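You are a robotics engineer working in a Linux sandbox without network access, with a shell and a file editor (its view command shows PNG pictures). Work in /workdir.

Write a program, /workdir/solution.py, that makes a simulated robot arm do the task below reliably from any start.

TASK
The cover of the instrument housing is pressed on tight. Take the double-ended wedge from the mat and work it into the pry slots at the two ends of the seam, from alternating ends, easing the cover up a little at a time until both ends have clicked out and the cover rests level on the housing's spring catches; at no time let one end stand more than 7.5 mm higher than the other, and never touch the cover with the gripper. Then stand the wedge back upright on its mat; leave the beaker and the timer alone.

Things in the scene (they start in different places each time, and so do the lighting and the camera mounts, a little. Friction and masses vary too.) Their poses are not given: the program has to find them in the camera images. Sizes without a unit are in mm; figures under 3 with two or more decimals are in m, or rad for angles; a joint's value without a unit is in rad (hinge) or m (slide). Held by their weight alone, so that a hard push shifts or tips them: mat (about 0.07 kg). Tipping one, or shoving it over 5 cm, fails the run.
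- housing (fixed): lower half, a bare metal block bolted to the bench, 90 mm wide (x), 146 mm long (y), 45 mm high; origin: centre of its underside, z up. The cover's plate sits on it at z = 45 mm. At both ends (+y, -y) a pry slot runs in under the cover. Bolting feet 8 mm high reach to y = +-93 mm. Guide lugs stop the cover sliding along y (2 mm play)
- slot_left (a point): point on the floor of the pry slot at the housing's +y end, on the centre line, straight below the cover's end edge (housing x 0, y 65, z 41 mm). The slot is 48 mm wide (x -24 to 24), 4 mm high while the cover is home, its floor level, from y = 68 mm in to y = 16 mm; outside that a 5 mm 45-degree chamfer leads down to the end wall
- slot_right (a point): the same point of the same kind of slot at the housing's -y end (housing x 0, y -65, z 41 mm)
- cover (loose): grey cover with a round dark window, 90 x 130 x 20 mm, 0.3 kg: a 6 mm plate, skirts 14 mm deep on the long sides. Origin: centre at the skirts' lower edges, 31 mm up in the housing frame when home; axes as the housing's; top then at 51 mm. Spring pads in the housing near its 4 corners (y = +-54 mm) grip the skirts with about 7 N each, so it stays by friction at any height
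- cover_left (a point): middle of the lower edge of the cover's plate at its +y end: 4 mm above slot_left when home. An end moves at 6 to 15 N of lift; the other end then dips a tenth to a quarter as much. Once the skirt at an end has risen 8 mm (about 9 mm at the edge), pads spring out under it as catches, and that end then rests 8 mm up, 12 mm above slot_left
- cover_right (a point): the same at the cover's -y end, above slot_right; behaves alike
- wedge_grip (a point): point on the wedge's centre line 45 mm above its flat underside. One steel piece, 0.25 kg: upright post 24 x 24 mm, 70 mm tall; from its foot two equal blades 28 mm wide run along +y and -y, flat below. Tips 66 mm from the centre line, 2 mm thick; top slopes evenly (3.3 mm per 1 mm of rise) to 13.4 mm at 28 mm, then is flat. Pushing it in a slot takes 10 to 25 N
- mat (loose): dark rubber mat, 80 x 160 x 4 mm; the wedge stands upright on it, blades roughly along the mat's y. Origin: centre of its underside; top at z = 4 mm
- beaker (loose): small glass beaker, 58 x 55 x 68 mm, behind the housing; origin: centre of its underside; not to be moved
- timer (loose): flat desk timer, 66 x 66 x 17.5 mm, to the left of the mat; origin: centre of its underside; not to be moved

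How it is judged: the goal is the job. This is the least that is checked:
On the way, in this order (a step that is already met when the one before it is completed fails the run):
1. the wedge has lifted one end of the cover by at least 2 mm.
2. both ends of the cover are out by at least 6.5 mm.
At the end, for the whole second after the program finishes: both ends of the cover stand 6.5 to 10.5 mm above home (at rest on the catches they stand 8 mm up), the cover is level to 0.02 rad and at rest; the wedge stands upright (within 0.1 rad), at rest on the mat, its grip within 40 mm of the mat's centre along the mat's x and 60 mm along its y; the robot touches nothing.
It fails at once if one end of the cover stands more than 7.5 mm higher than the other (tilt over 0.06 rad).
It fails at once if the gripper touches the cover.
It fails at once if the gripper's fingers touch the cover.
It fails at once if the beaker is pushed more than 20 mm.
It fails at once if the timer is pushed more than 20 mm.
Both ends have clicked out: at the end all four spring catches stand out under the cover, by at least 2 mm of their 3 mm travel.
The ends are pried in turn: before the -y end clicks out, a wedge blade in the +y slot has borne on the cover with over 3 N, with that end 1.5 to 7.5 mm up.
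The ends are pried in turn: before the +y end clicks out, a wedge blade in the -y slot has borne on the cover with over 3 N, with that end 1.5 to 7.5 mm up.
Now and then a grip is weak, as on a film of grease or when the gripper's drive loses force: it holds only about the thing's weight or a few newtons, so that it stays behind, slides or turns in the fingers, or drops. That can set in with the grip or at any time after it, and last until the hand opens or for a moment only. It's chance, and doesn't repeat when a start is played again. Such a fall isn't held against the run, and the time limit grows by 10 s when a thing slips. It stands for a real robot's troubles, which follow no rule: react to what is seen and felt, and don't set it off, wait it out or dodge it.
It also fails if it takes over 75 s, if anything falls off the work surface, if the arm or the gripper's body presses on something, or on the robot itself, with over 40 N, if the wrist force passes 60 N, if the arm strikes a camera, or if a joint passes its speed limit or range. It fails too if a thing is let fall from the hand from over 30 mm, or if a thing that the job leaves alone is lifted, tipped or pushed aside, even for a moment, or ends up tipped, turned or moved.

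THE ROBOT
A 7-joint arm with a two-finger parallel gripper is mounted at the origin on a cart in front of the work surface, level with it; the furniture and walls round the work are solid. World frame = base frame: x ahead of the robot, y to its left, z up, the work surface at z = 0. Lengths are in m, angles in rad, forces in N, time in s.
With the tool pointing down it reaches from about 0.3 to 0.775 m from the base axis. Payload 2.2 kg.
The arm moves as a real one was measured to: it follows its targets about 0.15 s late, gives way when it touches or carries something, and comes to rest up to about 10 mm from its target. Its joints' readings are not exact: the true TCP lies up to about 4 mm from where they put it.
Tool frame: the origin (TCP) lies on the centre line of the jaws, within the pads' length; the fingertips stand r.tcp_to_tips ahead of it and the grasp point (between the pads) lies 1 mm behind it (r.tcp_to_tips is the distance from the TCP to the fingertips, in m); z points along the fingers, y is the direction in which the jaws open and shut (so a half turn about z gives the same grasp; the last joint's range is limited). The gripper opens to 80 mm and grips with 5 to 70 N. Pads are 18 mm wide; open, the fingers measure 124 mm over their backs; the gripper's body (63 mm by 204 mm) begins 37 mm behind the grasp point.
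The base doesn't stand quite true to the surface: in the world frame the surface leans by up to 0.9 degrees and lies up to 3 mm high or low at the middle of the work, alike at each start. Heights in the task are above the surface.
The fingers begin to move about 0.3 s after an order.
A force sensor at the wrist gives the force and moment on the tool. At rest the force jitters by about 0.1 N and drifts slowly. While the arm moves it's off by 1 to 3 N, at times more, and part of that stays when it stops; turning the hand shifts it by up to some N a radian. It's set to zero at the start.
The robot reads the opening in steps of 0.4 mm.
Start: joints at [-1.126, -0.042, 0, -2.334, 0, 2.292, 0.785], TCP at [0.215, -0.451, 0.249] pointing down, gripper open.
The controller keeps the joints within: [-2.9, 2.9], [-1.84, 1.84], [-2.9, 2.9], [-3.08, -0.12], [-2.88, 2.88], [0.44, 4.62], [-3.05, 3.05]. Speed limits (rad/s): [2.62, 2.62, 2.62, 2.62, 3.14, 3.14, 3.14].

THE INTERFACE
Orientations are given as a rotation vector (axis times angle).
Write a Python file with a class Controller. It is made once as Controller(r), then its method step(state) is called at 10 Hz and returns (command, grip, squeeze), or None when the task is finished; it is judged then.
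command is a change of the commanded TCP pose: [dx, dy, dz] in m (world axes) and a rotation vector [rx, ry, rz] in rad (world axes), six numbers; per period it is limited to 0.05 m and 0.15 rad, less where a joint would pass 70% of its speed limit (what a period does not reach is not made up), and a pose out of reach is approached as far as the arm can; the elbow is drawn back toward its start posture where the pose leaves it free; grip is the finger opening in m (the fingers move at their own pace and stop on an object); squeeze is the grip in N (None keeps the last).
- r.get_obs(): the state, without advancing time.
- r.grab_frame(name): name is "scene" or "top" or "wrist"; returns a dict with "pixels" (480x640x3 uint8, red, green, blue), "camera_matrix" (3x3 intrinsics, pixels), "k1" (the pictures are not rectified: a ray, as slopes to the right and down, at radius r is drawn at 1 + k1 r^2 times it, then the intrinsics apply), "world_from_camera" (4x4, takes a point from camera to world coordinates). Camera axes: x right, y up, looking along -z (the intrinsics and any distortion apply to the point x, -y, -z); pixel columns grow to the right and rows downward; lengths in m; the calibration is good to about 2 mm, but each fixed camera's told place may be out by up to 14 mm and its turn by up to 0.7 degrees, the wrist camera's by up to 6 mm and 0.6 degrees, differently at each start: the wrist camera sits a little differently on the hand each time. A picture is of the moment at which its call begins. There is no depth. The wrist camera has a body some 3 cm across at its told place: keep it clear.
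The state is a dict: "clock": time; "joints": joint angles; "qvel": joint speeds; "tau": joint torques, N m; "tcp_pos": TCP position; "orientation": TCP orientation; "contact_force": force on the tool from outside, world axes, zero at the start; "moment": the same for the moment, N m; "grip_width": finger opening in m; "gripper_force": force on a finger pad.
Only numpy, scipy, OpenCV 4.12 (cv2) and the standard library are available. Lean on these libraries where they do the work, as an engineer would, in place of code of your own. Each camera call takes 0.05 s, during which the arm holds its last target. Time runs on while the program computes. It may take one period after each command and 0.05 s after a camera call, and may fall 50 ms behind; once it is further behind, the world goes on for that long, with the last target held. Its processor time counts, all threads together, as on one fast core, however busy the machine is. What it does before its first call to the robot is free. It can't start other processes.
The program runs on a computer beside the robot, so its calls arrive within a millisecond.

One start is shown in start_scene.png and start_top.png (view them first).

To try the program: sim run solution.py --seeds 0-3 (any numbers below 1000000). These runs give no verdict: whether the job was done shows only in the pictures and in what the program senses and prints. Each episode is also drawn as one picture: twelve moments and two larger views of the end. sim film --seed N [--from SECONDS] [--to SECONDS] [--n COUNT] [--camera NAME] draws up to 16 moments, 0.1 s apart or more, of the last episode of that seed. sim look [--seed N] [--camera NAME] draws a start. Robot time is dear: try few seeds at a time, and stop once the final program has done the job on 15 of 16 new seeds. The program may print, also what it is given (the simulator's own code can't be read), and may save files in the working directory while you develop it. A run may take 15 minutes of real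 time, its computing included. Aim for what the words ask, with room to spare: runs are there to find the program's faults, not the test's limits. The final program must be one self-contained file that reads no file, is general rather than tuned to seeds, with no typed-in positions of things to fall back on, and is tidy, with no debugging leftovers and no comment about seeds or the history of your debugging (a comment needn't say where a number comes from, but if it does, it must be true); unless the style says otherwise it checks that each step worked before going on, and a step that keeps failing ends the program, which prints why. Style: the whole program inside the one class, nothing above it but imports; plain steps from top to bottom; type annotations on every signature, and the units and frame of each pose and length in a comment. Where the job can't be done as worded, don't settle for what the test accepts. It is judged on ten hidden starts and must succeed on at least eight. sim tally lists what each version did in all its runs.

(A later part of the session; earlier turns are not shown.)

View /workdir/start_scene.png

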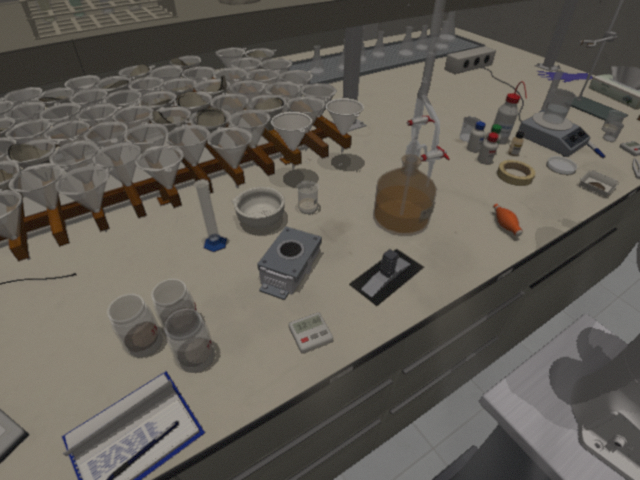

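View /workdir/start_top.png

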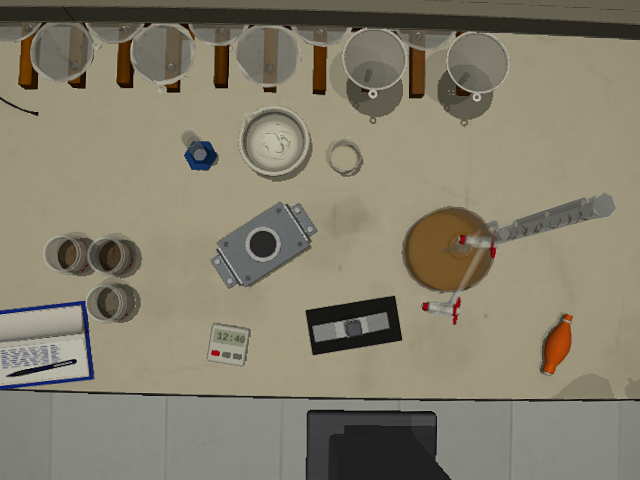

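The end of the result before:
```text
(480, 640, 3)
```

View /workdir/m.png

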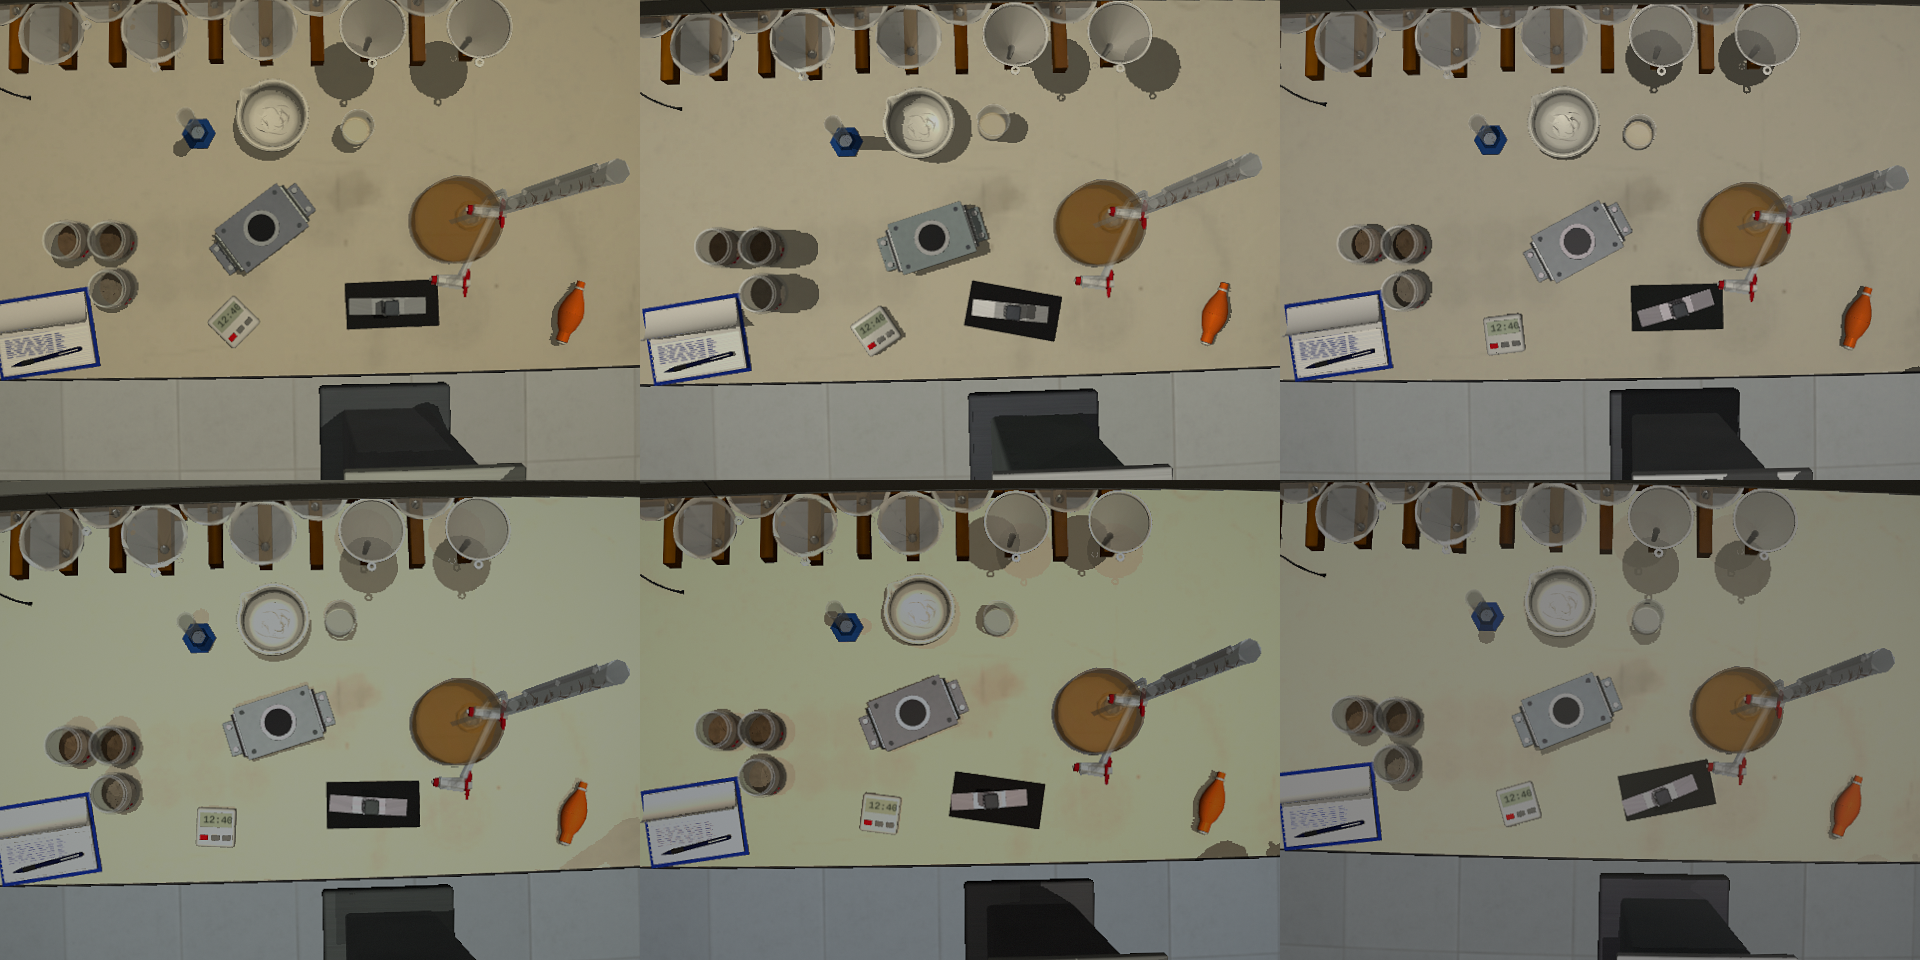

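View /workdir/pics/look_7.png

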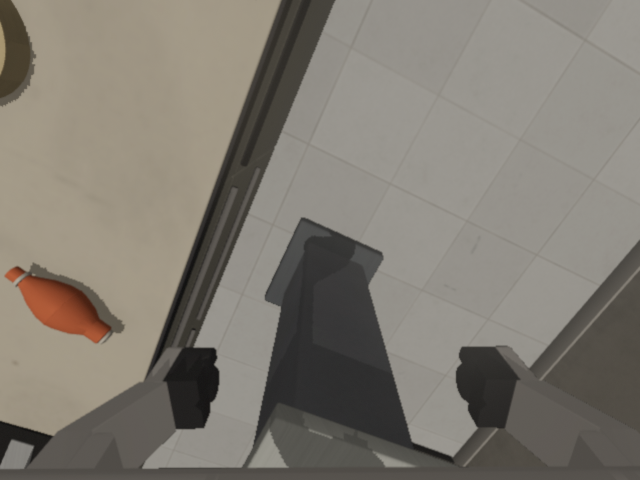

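```bash
cd /workdir; mkdir -p dev data; cat > dev/p0.py <<'E'
import numpy as np, pickle, time
class Controller:
    def __init__(s, r):
        s.r=r
        np.set_printoptions(precision=4,suppress=True)
        print(r.get_obs(), r.tcp_to_tips, [a for a in dir(r) if a[0]!='_'])
        d={}
        for n in ['top','scene','wrist']:
            f=r.grab_frame(n); d[n]=f
            print(n,{k:v for k,v in f.items() if k!='pixels'})
        d['obs']=r.get_obs()
        pickle.dump(d,open('/workdir/data/p0.pkl','wb'))
    def step(s,st): return None
E
sim run dev/p0.py --seeds 1
```

```text
seed 1: ran (1.45 s)
  peaks (forces smoothed over 0.04 s; joint_speed as a share of its limit): {'wrist_N': 0.05, 'joint_speed': 0.0}
  printed:
    {'clock': 0.0, 'joints': array([-1.1261, -0.0426,  0.0001, -2.3372,  0.    ,  2.2923,  0.7854]), 'qvel': array([-0.0028, -0.0005,  0.0034,  0.0028,  0.002 ,  0.002 ,  0.0011]), 'tau': array([  0.0803, -27.1481,   0.0474,  21.2652,   0.4725,   2.4467,
             0.0406]), 'tcp_pos': array([ 0.2146, -0.4503,  0.2483]), 'orientation': array([-2.6556,  1.6761,  0.0032]), 'contact_force': array([0., 0., 0.]), 'moment': array([ 0.0024, -0.0054,  0.0016]), 'gripper_force': 0.0, 'grip_width': 0.080514} 0.008 ['Unreachable', 'get_obs', 'grab_frame', 'tcp_to_tips']
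    top {'camera_matrix': array([[797.8277,   0.    , 304.0765],
           [  0.    , 797.8277, 233.2217],
           [  0.    ,   0.    ,   1.    ]]), 'k1': -0.13029835096909517, 'world_from_camera': array([[-0.019 ,  0.9994, -0.0305,  0.5122],
           [-0.9998, -0.0188,  0.0092,  0.2505],
           [ 0.0086,  0.0307,  0.9995,  1.3648],
           [ 0.    ,  0.    ,  0.    ,  1.    ]])}
    scene {'camera_matrix': array([[392.7196,   0.    , 322.4828],
           [  0.    , 392.7196, 243.7965],
           [  0.    ,   0.    ,   1.    ]]), 'k1': -0.04758737521040103, 'world_from_camera': array([[-0.492 ,  0.5743, -0.6543,  0.0505],
           [-0.8706, -0.3262,  0.3684,  0.5567],
           [-0.0019,  0.7508,  0.6605,  0.6078],
           [ 0.    ,  0.    ,  0.    ,  1.    ]])}
    wrist {'camera_matrix': array([[333.9581,   0.    , 320.1176],
           [  0.    , 333.9581, 240.8759],
           [  0.    ,   0.    ,   1.    ]]), 'k1': 0.00118911074443795, 'world_from_camera': array([[-0.9028,  0.4035,  0.1488,  0.2559],
           [-0.4301, -0.8473, -0.3115, -0.5134],
           [ 0.0004, -0.3452,  0.9385,  0.3334],
           [ 0.    ,  0.    ,  0.    ,  1.    ]])}
1 run
```

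```bash
cd /workdir; cat > dev/u.py <<'E'
import numpy as np, cv2, pickle
from scipy.spatial.transform import Rotation as R
np.set_printoptions(precision=4,suppress=True,linewidth=160)
def ray(f,p):
    n=cv2.undistortPoints(np.array([[p]],float),f['camera_matrix'],np.array([f['k1'],0,0,0]))[0,0]
    T=f['world_from_camera']; d=T[:3,:3]@[n[0],-n[1],-1]
    return T[:3,3],d/np.linalg.norm(d)
def onz(f,p,z):
    o,d=ray(f,p); return o+d*(z-o[2])/d[2]
def tri(rs):
    A=sum(np.eye(3)-np.outer(d,d) for o,d in rs); b=sum((np.eye(3)-np.outer(d,d))@o for o,d in rs)
    return np.linalg.solve(A,b)
def proj(f,P):
    T=f['world_from_camera']; c=(np.atleast_2d(P)-T[:3,3])@T[:3,:3]
    n=np.c_[c[:,0],-c[:,1]]/-c[:,2:]; n=n*(1+f['k1']*(n**2).sum(1,keepdims=True))
    K=f['camera_matrix']; return n*[K[0,0],K[1,1]]+K[:2,2]
def save(n,im): cv2.imwrite(n,im[...,::-1])
def tool(o):
    T=np.eye(4);T[:3,:3]=R.from_rotvec(o['orientation']).as_matrix();T[:3,3]=o['tcp_pos'];return T
E
python3 -c "
from dev.u import *
d=pickle.load(open('data/p0.pkl','rb'))
print(np.linalg.inv(tool(d['obs']))@d['wrist']['world_from_camera'])
save('m.png',np.vstack([cv2.resize(d[n]['pixels'][a:a+300,40:560],None,fx=3,fy=3,interpolation=cv2.INTER_CUBIC) for n,a in [('top',70),('scene',70)]]))
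"
```

View /workdir/m.png

```text
[[-0.0002  0.9393  0.343   0.0746]
 [ 1.      0.0003 -0.0003 -0.0101]
 [-0.0004  0.343  -0.9393 -0.0852]
 [ 0.      0.      0.      1.    ]]
```

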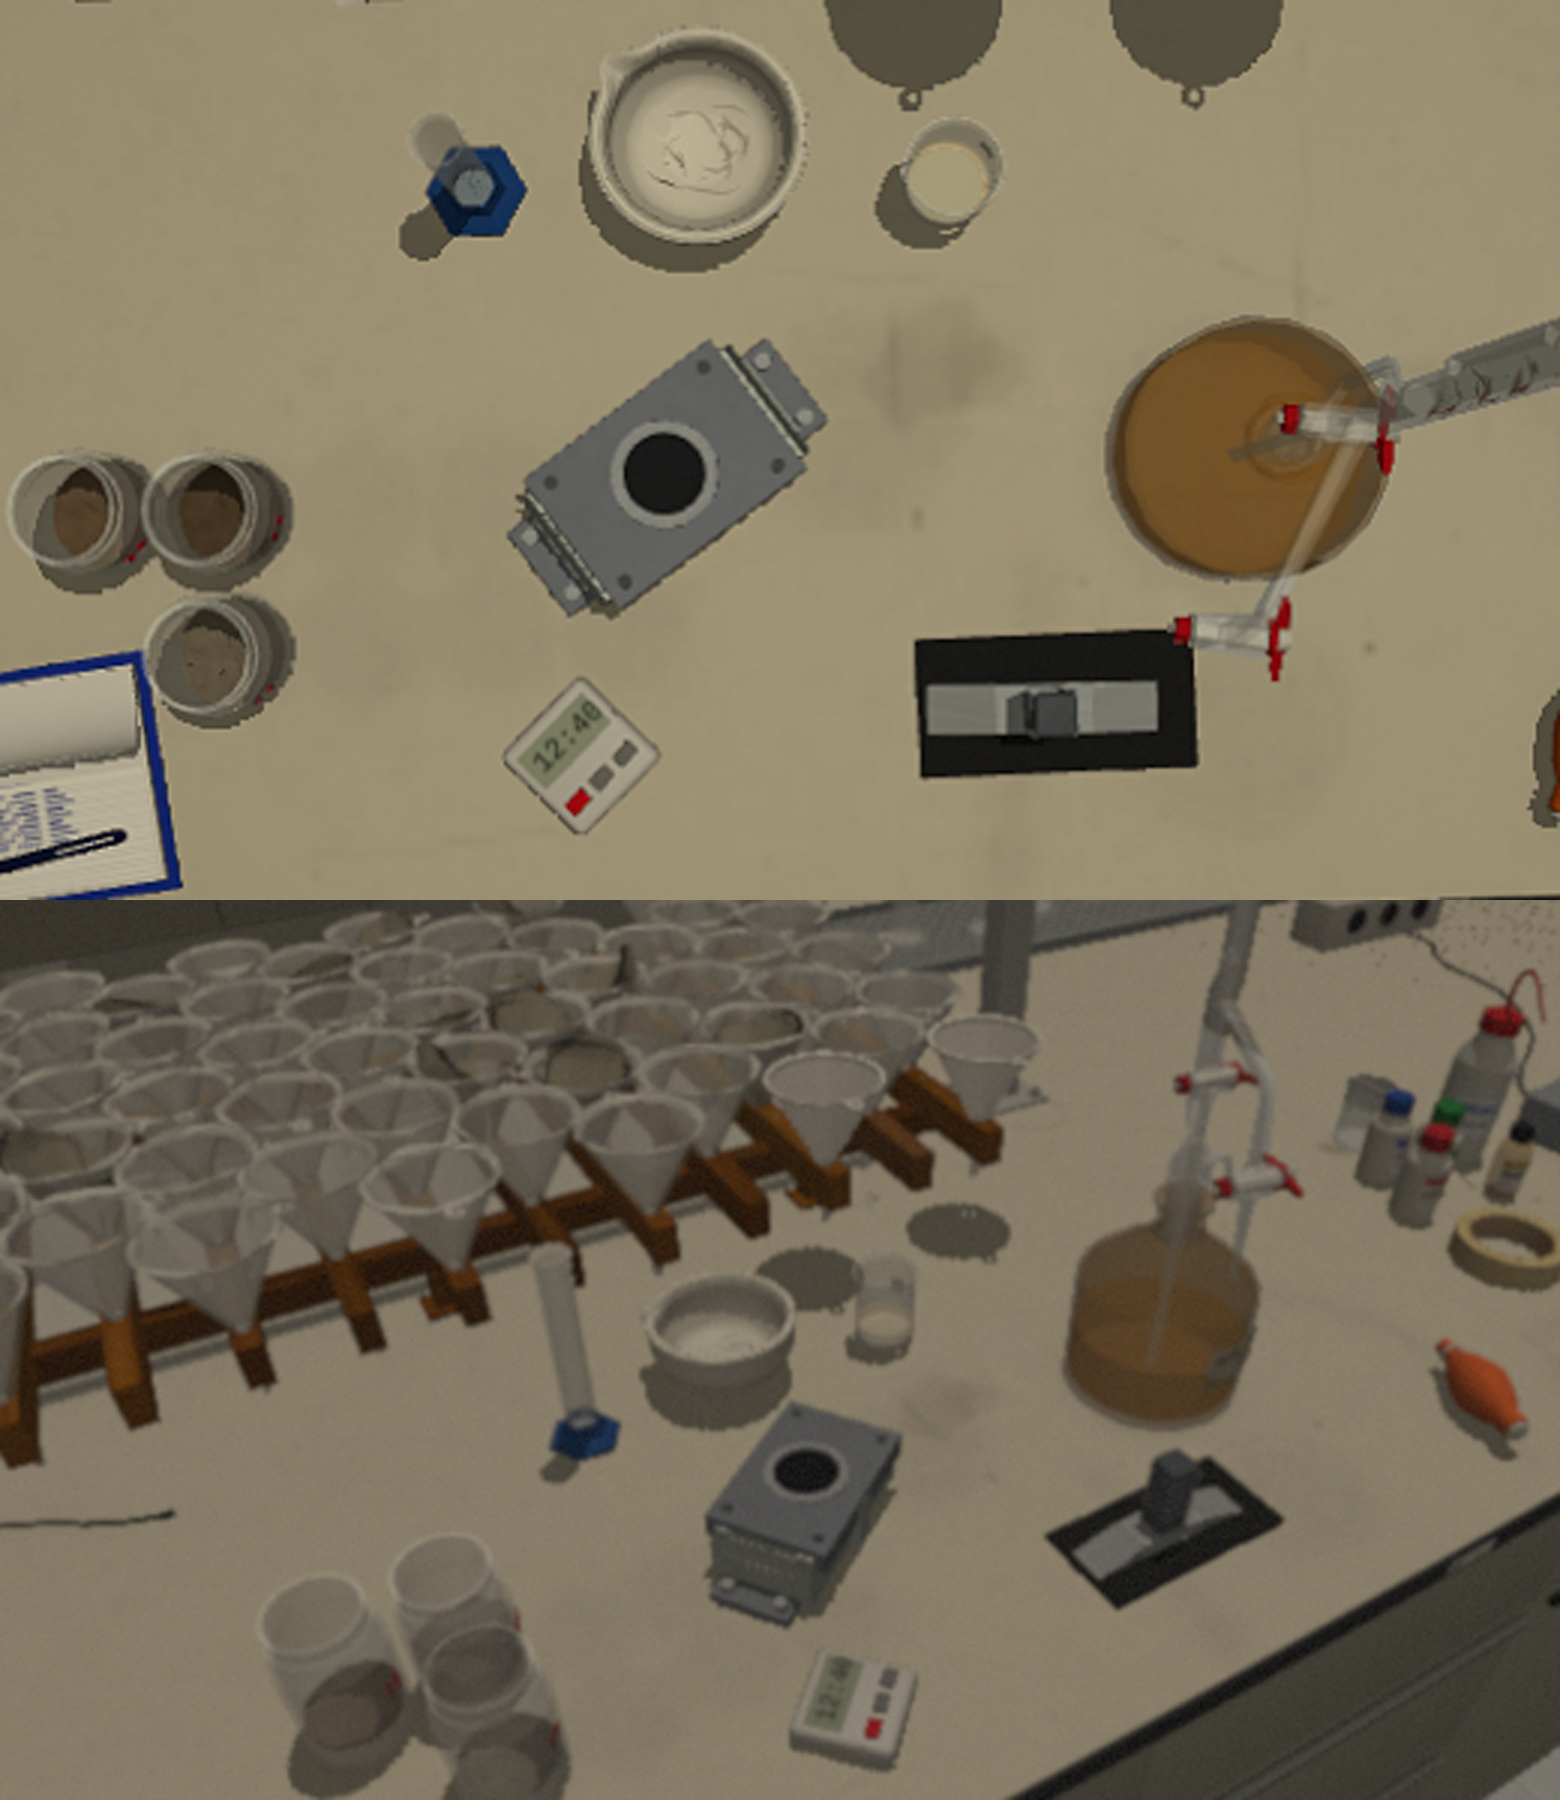

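```bash
cd /workdir; python3 -c "
from dev.u import *
d=pickle.load(open('data/p0.pkl','rb'))
t=lambda x,y:(x/3+40-.33,y/3+70-.33); s=lambda x,y:(x/3+40-.33,(y-900)/3+70-.33)
for n,a,b in [('cock low L',(1182,630),(1222,1187)),('cock low R',(1275,675),(1298,1192)),('cock hi',(1290,418),(1183,1083)),('window',(664,474),(806,1471)),('post',(1055,715),(1175,1465)),('beaker top',(955,165),(885,1272)),('jar top',(198,510),(440,1570)),('jar2',(196,655),(477,1662)),('cyl',(435,138),(553,1255)),('mortar',(697,135),(720,1315)),('flaskneck',(1290,440),(1183,1195))]:
    print(n,tri([ray(d['top'],t(*a)),ray(d['scene'],s(*b))]))
f=d['top']
for n,p,z in [('beakerbase',(945,182),0.01),('flaskL',(1107,450),.03),('flaskB',(1250,578),.1),('jarR',(292,510),.04),('jar2R',(295,650),.04),('c1',(712,340),.051),('c2',(805,467),.051),('c3',(618,610),.051),('c4',(525,482),.051)]: print(n,onz(f,t(*p),z))
"
```

```text
cock low L [0.4778 0.0602 0.2521]
cock low R [0.4562 0.0163 0.2473]
cock hi [0.5745 0.0092 0.2668]
window [0.5606 0.3058 0.0657]
post [0.4285 0.1008 0.0838]
beaker top [0.7258 0.1452 0.0736]
jar top [0.5446 0.5464 0.1157]
jar2 [0.4685 0.547  0.1202]
cyl [0.7263 0.4095 0.176 ]
mortar [0.7451 0.2839 0.0689]
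flaskneck [ 0.5693 -0.0085  0.18  ]
beakerbase [0.7281 0.1482 0.01  ]
flaskL [0.5725 0.0621 0.03  ]
flaskB [ 0.4998 -0.003   0.1   ]
jarR [0.5471 0.5172 0.04  ]
jar2R [0.4694 0.5166 0.04  ]
c1 [0.6361 0.2816 0.051 ]
c2 [0.5652 0.2318 0.051 ]
c3 [0.4886 0.3358 0.051 ]
c4 [0.5599 0.3858 0.051 ]
```

```bash
cd /workdir; cat > dev/p1.py <<'E'
import numpy as np, pickle, time, cv2
from scipy.spatial.transform import Rotation as R, Slerp
class Controller:
    def __init__(s, r):
        s.r=r; s.st=r.get_obs(); s.p=s.st['tcp_pos'].copy(); s.R=R.from_rotvec(s.st['orientation']); s.log=[]; s.fr=[]; s.grip=.08
        s.g=s.run()
    def step(s,st):
        s.st=st; s.log.append(dict(st,cp=s.p.copy(),cr=s.R.as_rotvec()))
        c=next(s.g,None)
        if c is None:
            pickle.dump((s.log,s.fr),open('/workdir/data/p1.pkl','wb')); return None
        return c,s.grip,70
    def ori(s,yaw,lean=15): return R.from_euler('ZYX',[yaw,-lean,180],degrees=True)
    def go(s,p,Rr,T,wait=0):
        p0,R0=s.p.copy(),s.R; n=int(T*10); sl=Slerp([0,1],R.concatenate([R0,Rr]))
        for i in range(1,n+1):
            u=i/n; u=u*u*(3-2*u); q=p0+(np.array(p)-p0)*u; Q=sl(u)
            c=np.r_[q-s.p,(Q*s.R.inv()).as_rotvec()]; s.p,s.R=q,Q
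            yield c
        for i in range(wait): yield np.zeros(6)
    def snap(s,n='wrist'):
        o=s.r.get_obs(); f=s.r.grab_frame(n); f['obs']=o; f['name']=n; s.fr.append(f)
    def run(s):
        s.snap('top')
        yield from s.go([.33,-.15,.25],s.ori(-25,0),1.6)
        yield from s.go([.34,.11,.2],s.ori(0,5),1.5)
        yield from s.go([.37,.11,.11],s.ori(0),1.2,8); s.snap(); s.snap('scene'); s.snap('top')
        yield from s.go([.37,.16,.13],s.ori(0),.8,5); s.snap()
        yield from s.go([.53,.28,.14],s.ori(35),1.8,8); s.snap()
        h=np.array([.561,.306,.115]); e=np.array([-np.sin(.61),np.cos(.61),0])
        yield from s.go(h,s.ori(35),.8,6); s.snap()
        yield from s.go(h,s.ori(35,0),.8,6); s.snap()
        yield from s.go(h+e*.11,s.ori(35,0),1,6); s.snap()
        yield from s.go(h+e*.11-[0,0,.02],s.ori(35),1,6); s.snap(); s.snap('scene')
        yield from s.go(h-e*.11,s.ori(35),1.6,6); s.snap(); s.snap('scene')
        yield from s.go(h-e*.08,s.ori(35),3,6); s.snap()
E
sim run dev/p1.py --seeds 1
python3 -c "
from dev.u import *
log,fr=pickle.load(open('data/p1.pkl','rb'))
I=[f['pixels'] for f in fr[1:13]]
save('m.png',np.vstack([np.hstack(I[i:i+3]) for i in (0,3,6,9)]))
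for l in log[::2]: print('%.2f'%l['clock'],l['cp']*1e3,(l['tcp_pos']-l['cp'])*1e3,np.degrees((R.from_rotvec(l['orientation'])*R.from_rotvec(l['cr']).inv()).as_rotvec()).round(2),l['contact_force'].round(1))
"
```

View /workdir/m.png

```text
seed 1: ran (22.8 s)
  peaks (forces smoothed over 0.04 s; joint_speed as a share of its limit): {'wrist_N': 1.12, 'joint_speed': 0.66}
seed 1 drawn, picture: /workdir/pics/film_2_1.png
1 run
0.00 [ 214.6302 -450.2814  248.3153] [0. 0. 0.] [0. 0. 0.] [0. 0. 0.]
0.25 [ 219.5875 -437.3787  248.3877] [ -4.7349 -12.3785  -0.4663] [ 0.05  0.03 -1.65] [-0.1 -0.3 -0.4]
0.45 [ 232.6567 -403.3624  248.5785] [ -8.1883 -32.5168  -5.6198] [ 0.69  0.45 -4.4 ] [-1.2 -1.  -0.1]
0.65 [ 251.1339 -355.2705  248.8483] [ -7.7165 -43.4701  -6.7474] [ 0.98  1.08 -6.11] [ 0.2 -0.4 -1.9]
0.85 [ 272.3151 -300.1407  249.1576] [ -8.6933 -46.7219  -5.1767] [ 0.76  1.55 -6.86] [-0.8 -0.6 -0.9]
1.05 [ 293.4963 -245.0109  249.4669] [ -8.4301 -44.3296  -4.6392] [ 0.47  1.59 -6.86] [-1.2  0.2  1.7]
1.25 [ 311.9735 -196.919   249.7368] [ -6.9797 -37.7611  -4.2261] [-0.02  1.35 -6.09] [0.7 1.1 0.1]
1.45 [ 325.0427 -162.9027  249.9276] [ -4.18   -26.6832  -3.5891] [-0.47  0.98 -4.54] [ 2.6  2.6 -0.7]
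1.65 [ 330. -150.  250.] [  0.4575 -11.0592  -3.0286] [-0.7   0.71 -2.17] [ 0.2  3.3 -0.3]
1.85 [ 330.4859 -137.3659  247.5704] [  2.4469 -14.3035  -1.0754] [-0.7   0.98 -1.86] [0.9 0.9 1.5]
2.05 [ 331.7541 -104.3941  241.2296] [  1.6464 -31.2816   0.7238] [-0.16  1.96 -3.08] [0.4 0.5 0.5]
2.25 [333.52 -58.48 232.4 ] [  0.8255 -38.1346   2.8043] [ 0.67  3.07 -3.19] [ 2.6  1.  -1. ]
2.45 [335.4993  -7.0193 222.5037] [  0.1355 -39.3349   4.5523] [ 0.54  3.35 -3.25] [ 0.4 -0.4  0.6]
2.65 [337.4074  42.5926 212.963 ] [ -1.3004 -36.9293   5.0668] [ 0.14  3.06 -3.05] [1.3 2.2 1.2]
2.85 [338.96  82.96 205.2 ] [ -3.8453 -31.0585   7.434 ] [-0.41  2.13 -2.36] [1.3 1.8 0.2]
3.05 [339.8726 106.6874 200.637 ] [ -5.6907 -20.4646   6.4734] [-0.89  1.2  -1.06] [ 0.1  0.9 -0.8]
3.25 [340.5903 110.     198.2292] [-6.3694 -7.6057  3.3555] [-0.97  0.94  0.41] [ 0.9  3.  -0.7]
3.45 [344.6875 110.     185.9375] [-7.402  -5.5764 12.5052] [-0.67  1.82  0.58] [0.2 2.1 0.9]
3.65 [351.2847 110.     166.1458] [-9.3978 -5.0561 20.2287] [-0.18  2.64  0.41] [ 0.7  1.5 -0.9]
3.85 [358.7153 110.     143.8542] [-12.4442  -3.179   21.5063] [-0.04  2.99  0.39] [ 0.8  2.4 -0.8]
4.05 [365.3125 110.     124.0625] [-11.8416  -4.6579  19.1947] [-0.71  2.83  0.4 ] [0.5 2.6 0.5]
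4.25 [369.4097 110.     111.7708] [-10.7725  -5.8365  11.302 ] [-1.66  2.43  0.55] [ 0.3  0.7 -0.7]
4.45 [370. 110. 110.] [-7.7216 -6.3188  3.8209] [-1.99  1.69  0.42] [-0.1  1.9  0.4]
4.65 [370. 110. 110.] [-3.9909 -7.8601  2.6307] [-1.72  1.31  0.05] [0.7 0.9 0.6]
4.85 [370. 110. 110.] [-3.7892 -6.1771  2.756 ] [-1.63  1.23  0.06] [0.6 1.9 0.4]
5.05 [370. 110. 110.] [-4.0531 -5.1902  2.8167] [-1.66  1.16  0.1 ] [0.  1.6 0.4]
5.40 [370.     112.1484 110.8594] [-3.9268 -7.153   2.1967] [-1.73  1.03  0.08] [0.1 1.6 0.2]
5.60 [370.     125.8203 116.3281] [ -2.5916 -18.4459  -1.5918] [-1.45  0.81 -0.02] [ 0.3  1.4 -0.3]
5.80 [370.     144.1797 123.6719] [ -1.7552 -16.4066  -3.6866] [ 0.13  0.36 -0.26] [0.6 1.8 0.2]
6.00 [370.     157.8516 129.1406] [-2.2154 -8.7446 -4.2841] [ 1.02  0.51 -0.1 ] [-0.8  0.8  0.9]
6.20 [370. 160. 130.] [-1.7623 -0.4203 -0.9514] [0.9  0.56 0.24] [0.  2.6 0.8]
6.40 [370. 160. 130.] [-1.428  -0.9475 -0.0458] [0.79 0.6  0.15] [0.2 1.8 0.6]
6.60 [370. 160. 130.] [-1.2015 -1.5327  0.3726] [0.84 0.64 0.02] [0.4 1.8 0.2]
6.85 [375.487  164.1152 130.3429] [-6.5059 -5.4738  0.6404] [ 0.69  0.56 -0.71] [ 0.   1.7 -0.1]
7.05 [390.192 175.144 131.262] [-14.6559 -12.7558   4.6067] [ 0.04 -0.24 -2.35] [ 0.6  1.3 -0.3]
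7.25 [411.4815 191.1111 132.5926] [-20.9012 -17.5533   9.588 ] [-0.43 -1.01 -3.8 ] [-0.2  1.1  0.1]
7.45 [436.7215 210.0412 134.1701] [-24.7065 -19.6362  11.4358] [-0.02 -1.07 -5.81] [0.8 1.8 2. ]
7.65 [463.2785 229.9588 135.8299] [-25.9316 -20.4785  11.4413] [ 0.32 -0.8  -6.58] [-0.6  0.6  0.8]
7.85 [488.5185 248.8889 137.4074] [-24.9129 -20.0851  10.7809] [ 0.27 -0.76 -6.22] [-1.3  3.2  0.2]
8.05 [509.808 264.856 138.738] [-21.3083 -18.4176   9.821 ] [ 0.05 -0.91 -5.22] [-0.9  3.6 -0.8]
8.25 [524.513  275.8848 139.6571] [-15.6867 -14.3892   8.645 ] [ 0.02 -0.81 -3.88] [-0.9  2.4  0.2]
8.45 [530. 280. 140.] [-7.8868 -8.3776  7.2234] [ 0.   -0.65 -2.01] [1.  2.6 0.1]
8.65 [530. 280. 140.] [-3.3803 -4.8968  5.4117] [-0.04 -0.47 -0.79] [-0.2  2.4  0.2]
8.85 [530. 280. 140.] [-3.0814 -4.2092  3.5595] [-0.15 -0.22 -0.55] [-0.   2.   0.4]
9.05 [530. 280. 140.] [-2.4859 -3.6997  2.061 ] [-0.21  0.   -0.49] [0.1 2.1 0.1]
9.25 [530. 280. 140.] [-1.9247 -3.2506  0.7383] [-0.26  0.2  -0.47] [0.3 2.4 0.5]
9.50 [534.8438 284.0625 136.0938] [-5.9157 -6.6273  3.6533] [-0.35  0.3  -0.45] [-0.3  2.3  0.1]
9.70 [545.5 293.  127.5] [-13.1833 -13.0227  12.9543] [-0.55 -0.07 -0.5 ] [-0.1  1.7  1.1]
9.90 [556.1562 301.9375 118.9062] [-15.6223 -13.671   15.7361] [-0.54 -0.22 -0.42] [-0.4  1.8  0.5]
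10.10 [561. 306. 115.] [-10.0366  -9.2373   9.1665] [-0.4  -0.1  -0.48] [ 1.1  2.5 -0. ]
10.30 [561. 306. 115.] [-4.521  -5.3085  4.5919] [-0.34 -0.09 -0.5 ] [0.6 2.  0.2]
10.50 [561. 306. 115.] [-3.5343 -4.8226  4.541 ] [-0.35 -0.09 -0.5 ] [-0.1  2.1  0.4]
10.70 [561. 306. 115.] [-3.3892 -4.7372  3.8938] [-0.39 -0.01 -0.5 ] [-0.1  2.2  0.6]
10.95 [561. 306. 115.] [-2.9335 -4.3904  3.6785] [ 0.89 -1.87 -0.48] [0.  2.5 0.8]
11.15 [561. 306. 115.] [-3.4174 -5.6627  4.469 ] [ 2.19 -4.02 -0.51] [ 0.1  2.1 -0.4]
11.35 [561. 306. 115.] [-4.2797 -6.32    8.0617] [ 2.1  -4.37 -0.52] [0.4 3.3 0.4]
11.55 [561. 306. 115.] [-4.151  -6.0898  7.966 ] [ 0.77 -2.65 -0.53] [0.2 2.1 0.7]
11.75 [561. 306. 115.] [-2.7902 -5.2118  5.7863] [-0.26 -1.14 -0.53] [0.4 2.4 0.2]
11.95 [561. 306. 115.] [-2.4516 -5.1803  5.038 ] [-0.4  -0.94 -0.52] [-0.   2.2  0.1]
12.15 [561. 306. 115.] [-2.317  -5.0697  4.9176] [-0.41 -0.91 -0.51] [ 0.   2.4 -0.2]
12.40 [554.4464 315.3768 115.    ] [  3.5257 -13.0817   4.6822] [-0.41 -0.87 -0.48] [0.7 1.3 0.5]
12.60 [538.8186 337.7368 115.    ] [ 10.9437 -20.9713   4.6142] [-0.12 -0.67  0.5 ] [0.5 2.4 0.7]
12.80 [520.166  364.4245 115.    ] [ 12.497  -20.1948   4.5168] [ 0.02 -0.51  1.22] [0.6 2.  0.3]
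13.00 [504.5382 386.7845 115.    ] [  9.2371 -15.2593   4.4199] [ 0.02 -0.46  1.38] [-0.2  1.6  1.1]
13.20 [497.9846 396.1613 115.    ] [ 1.963  -6.3708  4.2184] [-0.05 -0.49  1.33] [-0.4  3.   0.8]
13.40 [497.9846 396.1613 115.    ] [-1.1273 -2.6723  3.8224] [-0.19 -0.55  1.13] [0.  2.5 0. ]
13.60 [497.9846 396.1613 115.    ] [ 0.4414 -4.8524  3.5537] [-0.26 -0.56  0.72] [0.3 2.2 0.1]
13.80 [497.9846 396.1613 115.    ] [-0.0837 -4.3162  3.3559] [-0.27 -0.53  0.6 ] [ 0.2  2.4 -0. ]
14.05 [497.9846 396.1613 112.92  ] [-0.1673 -4.3732  5.2086] [-1.24  0.73  0.46] [0.4 2.5 0. ]
14.25 [497.9846 396.1613 107.96  ] [-0.2978 -4.2843  8.11  ] [-3.13  3.25  0.47] [0.3 2.1 1.5]
14.45 [497.9846 396.1613 102.04  ] [ 0.0306 -3.0986  5.6097] [-3.61  4.26  0.6 ] [-1.   3.4 -0.1]
14.65 [497.9846 396.1613  97.08  ] [ 0.3347 -2.6527  2.4601] [-3.16  4.    0.71] [0.1 1.7 0.4]
14.85 [497.9846 396.1613  95.    ] [ 0.0662 -2.6547 -0.1916] [-2.    2.6   0.66] [-0.3  2.3  1. ]
15.05 [497.9846 396.1613  95.    ] [ 0.1288 -2.5616 -1.3272] [-1.26  1.49  0.66] [-0.4  2.4  0.3]
15.25 [497.9846 396.1613  95.    ] [ 0.7329 -2.3958 -0.7746] [-1.22  1.28  0.67] [-0.1  2.3  0.1]
15.45 [497.9846 396.1613  95.    ] [ 0.8329 -2.4719 -0.7129] [-1.28  1.23  0.69] [-0.1  1.9  0.3]
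15.75 [503.4    388.413   95.8594] [-3.8273  4.3521 -1.5294] [-1.36  1.15  0.62] [-0.6  3.1 -0.5]
15.95 [517.6769 367.9859  98.125 ] [-10.3471  14.7286  -2.6912] [-1.65  0.85 -0.23] [-0.2  2.4  0.6]
16.15 [537.8615 339.1061 101.3281] [-12.2486  18.2787  -3.1334] [-1.87  0.55 -0.81] [-0.8  3.   0.6]
16.35 [561. 306. 105.] [-12.2537  17.1676  -3.2711] [-2.02  0.17 -1.07] [-1.   2.   0.5]
16.55 [584.1385 272.8939 108.6719] [-14.3686  15.4281  -3.149 ] [-1.88 -0.13 -1.12] [-0.7  1.9 -0.8]
16.75 [604.3231 244.0141 111.875 ] [-12.6705  11.4089  -0.7788] [-1.56 -0.84 -1.13] [-0.7  2.6  1.3]
16.95 [618.6    223.587  114.1406] [-10.2359   4.7188   2.5276] [-1.5  -1.05 -1.07] [0.  1.5 1.9]
17.15 [624.0154 215.8387 115.    ] [-5.843  -4.1033  5.834 ] [-1.49 -0.92 -0.93] [0.9 2.4 0.1]
17.35 [624.0154 215.8387 115.    ] [-3.6371 -6.842   6.3825] [-1.39 -0.79 -0.72] [-0.   1.9 -0.4]
17.55 [624.0154 215.8387 115.    ] [-4.1963 -5.1828  5.7217] [-1.29 -0.71 -0.62] [-0.   2.3  0.1]
17.75 [624.0154 215.8387 115.    ] [-4.0651 -5.1448  5.8478] [-1.24 -0.71 -0.61] [0.2 1.9 0.6]
18.05 [623.7965 216.152  115.    ] [-3.8351 -5.4784  5.8493] [-1.21 -0.7  -0.61] [-0.1  2.3  0.5]
18.25 [623.1803 217.0336 115.    ] [-3.2122 -6.364   5.8639] [-1.2  -0.7  -0.62] [0.1 2.1 0.5]
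18.45 [622.2281 218.396  115.    ] [-2.5007 -7.0212  5.8717] [-1.15 -0.68 -0.59] [-0.5  2.5  0.5]
18.65 [621.0009 220.1519 115.    ] [-1.7468 -7.3361  5.9346] [-1.08 -0.66 -0.49] [-0.1  2.3  0.2]
18.85 [619.5598 222.2138 115.    ] [-0.9123 -7.7043  5.9444] [-1.01 -0.63 -0.37] [0.3 2.5 0.6]
19.05 [617.9659 224.4942 115.    ] [-0.2229 -7.4003  5.9274] [-0.97 -0.62 -0.19] [-0.1  2.4  0.2]
19.25 [616.2804 226.9058 115.    ] [ 0.4467 -6.9844  5.9087] [-0.94 -0.61  0.03] [0.4 1.8 0.9]
19.45 [614.5644 229.3611 115.    ] [ 1.0302 -6.6593  5.7816] [-0.91 -0.58  0.24] [0.1 1.6 0.5]
19.65 [612.8789 231.7727 115.    ] [ 1.1587 -6.3772  5.2648] [-0.91 -0.51  0.47] [-0.4  2.   0.4]
19.85 [611.285  234.0531 115.    ] [ 1.2678 -6.0569  4.7958] [-0.9  -0.44  0.69] [-0.2  2.1  0.3]
20.05 [609.844 236.115 115.   ] [ 1.3379 -5.7027  4.3871] [-0.9  -0.38  0.9 ] [-0.5  2.3  0.3]
20.25 [608.6167 237.8709 115.    ] [ 1.3021 -5.2504  4.0042] [-0.88 -0.31  0.97] [0.2 2.3 0.4]
20.45 [607.6645 239.2333 115.    ] [ 1.1981 -4.7593  3.6989] [-0.86 -0.25  0.99] [ 0.3  2.5 -0.2]
20.65 [607.0484 240.1149 115.    ] [ 1.0299 -4.2593  3.4872] [-0.84 -0.2   0.99] [-0.2  2.1  0.2]
20.85 [606.8294 240.4282 115.    ] [ 0.7909 -3.7946  3.3434] [-0.83 -0.17  0.99] [-0.3  2.   0.4]
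21.05 [606.8294 240.4282 115.    ] [ 0.6864 -3.6001  3.318 ] [-0.82 -0.16  0.99] [-0.1  2.1  0.5]
21.25 [606.8294 240.4282 115.    ] [ 0.6925 -3.6155  3.3159] [-0.81 -0.16  0.98] [0.2 2.1 0.3]
21.45 [606.8294 240.4282 115.    ] [ 0.6715 -3.5865  3.3068] [-0.8  -0.15  0.96] [-0.2  2.1  0.5]
```

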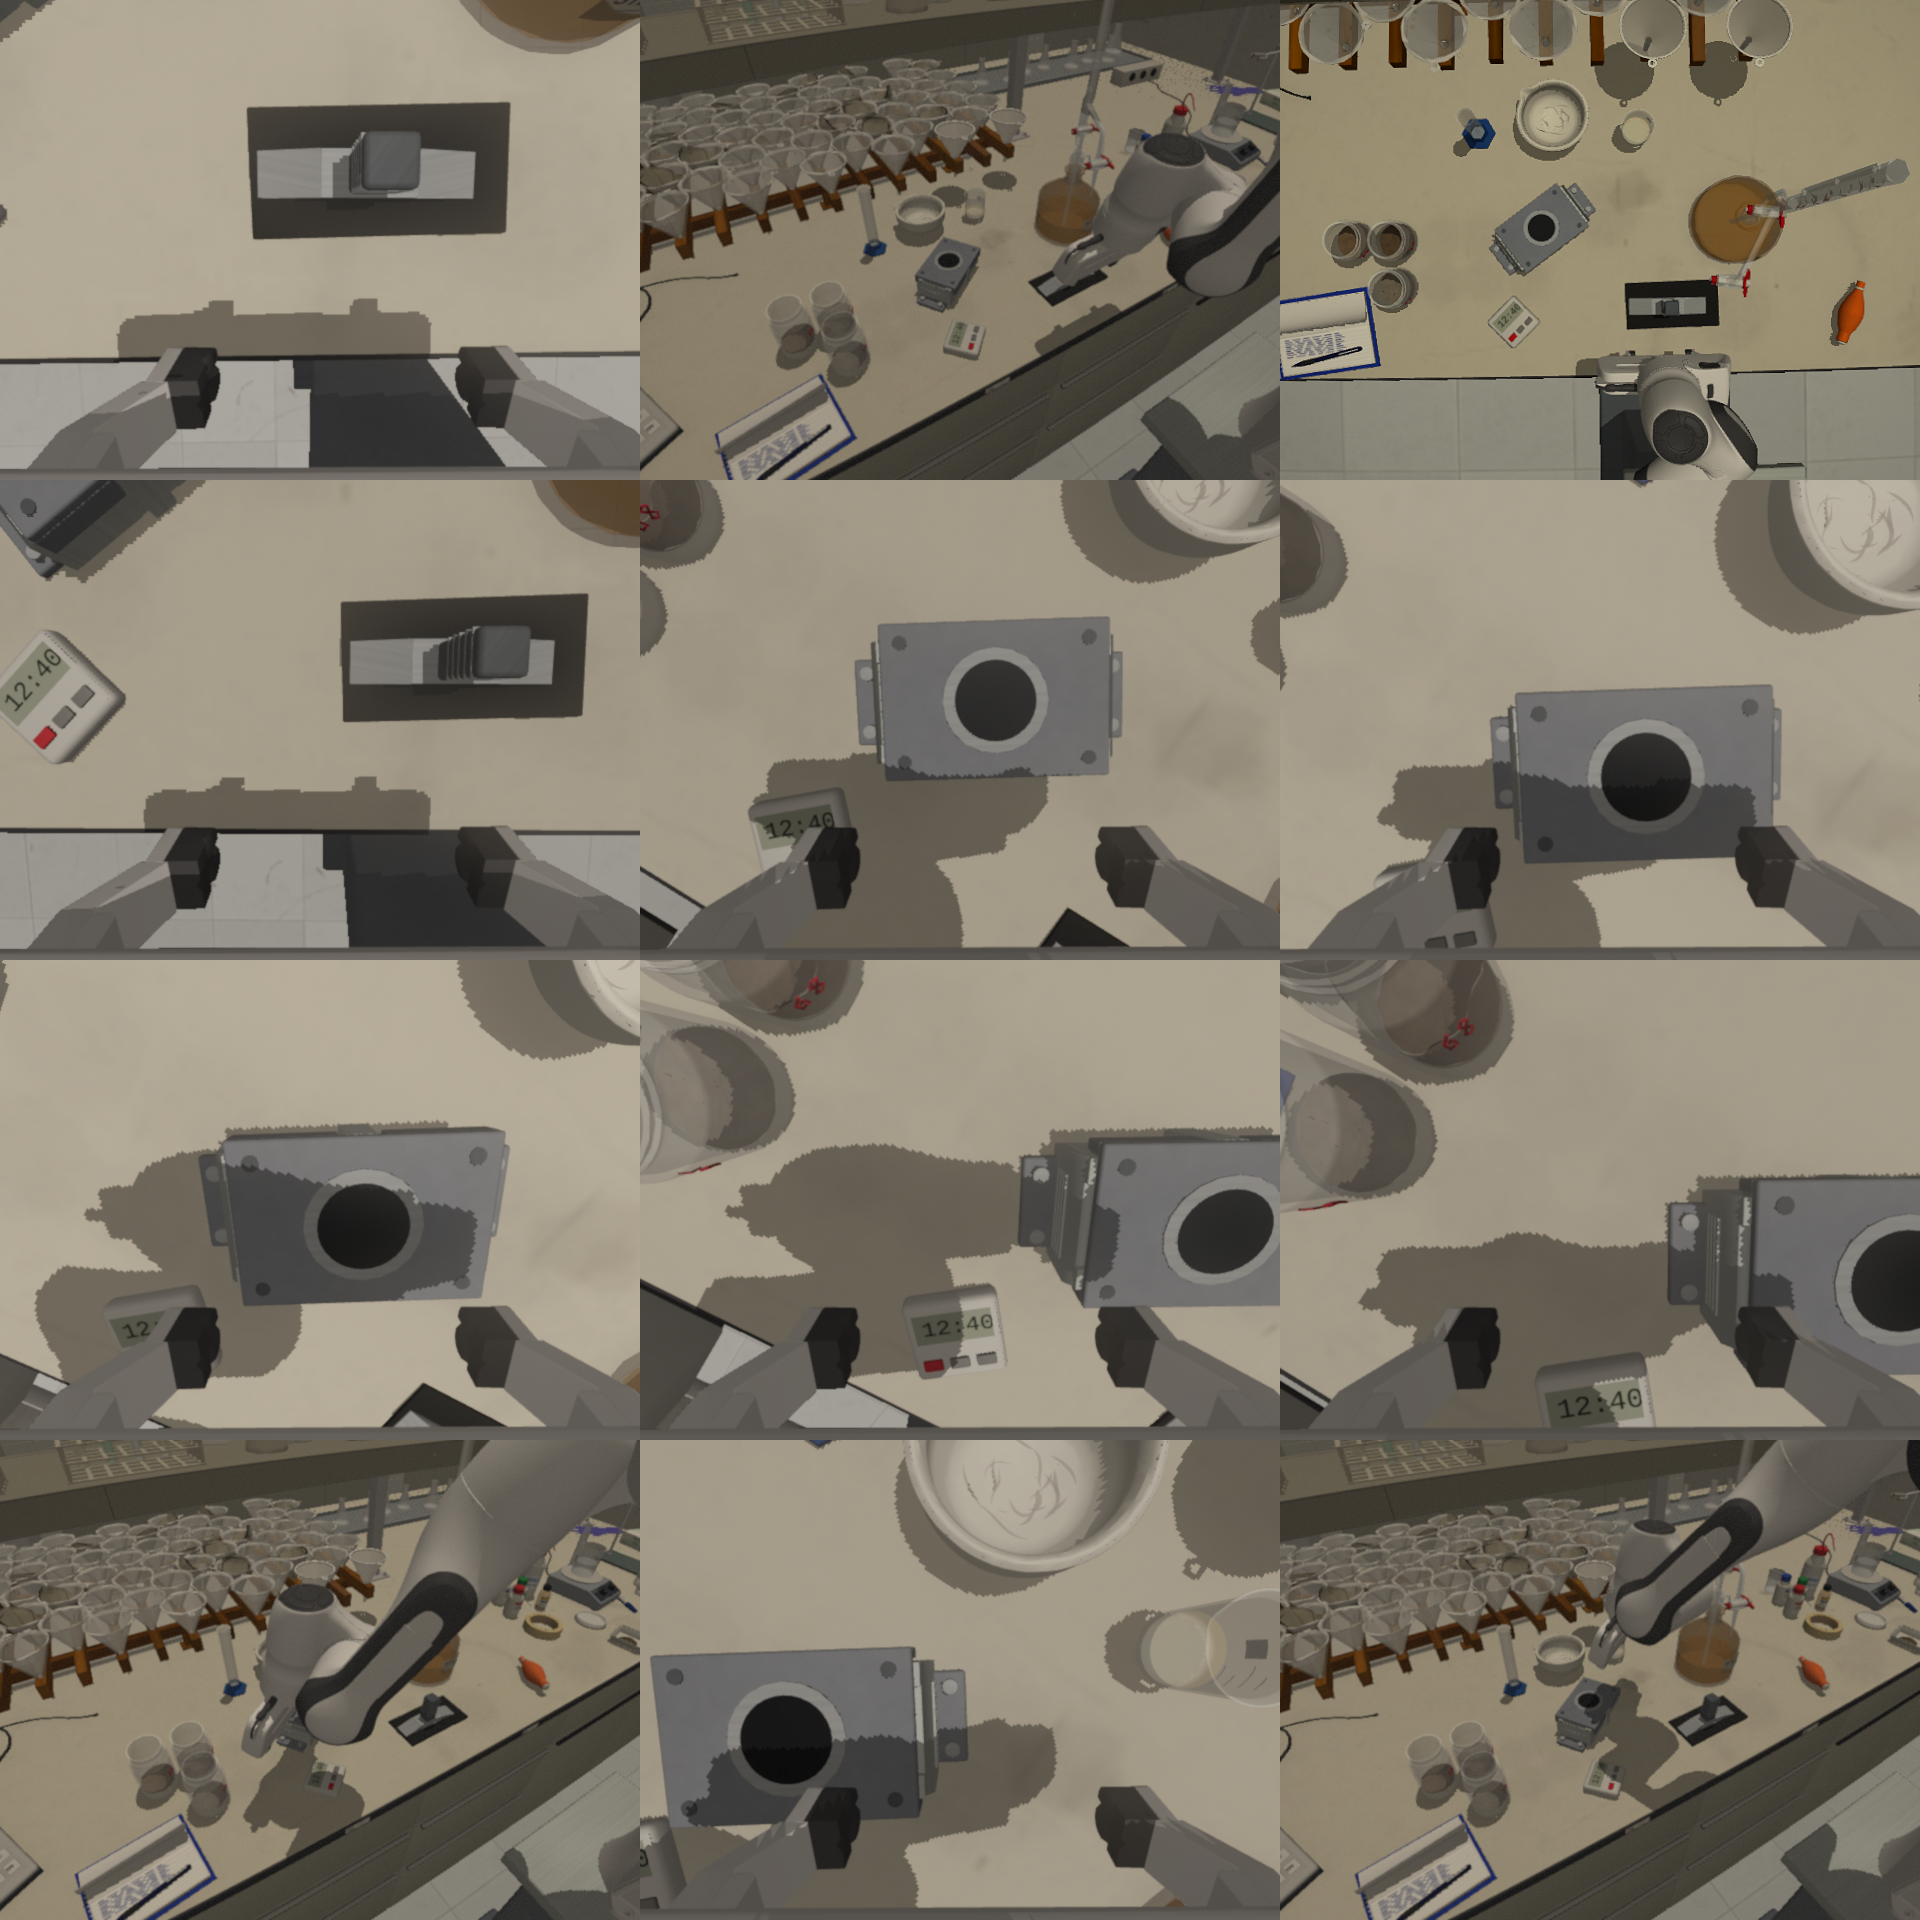

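```bash
cd /workdir; python3 -c "
from dev.u import *
log,fr=pickle.load(open('data/p1.pkl','rb'))
z=lambda i,x,y:cv2.resize(fr[i]['pixels'][y:y+220,x:x+300],None,fx=3,fy=3,interpolation=cv2.INTER_CUBIC)
save('m.png',np.vstack([np.hstack([z(1,230,60),z(4,320,80)]),np.hstack([z(5,200,110),z(8,340,150)])]))
"
for s in $(seq 10 33); do sim look --seed $s --camera top; done | tail -1
```

View /workdir/m.png

```text
picture: /workdir/pics/look_31.png
```

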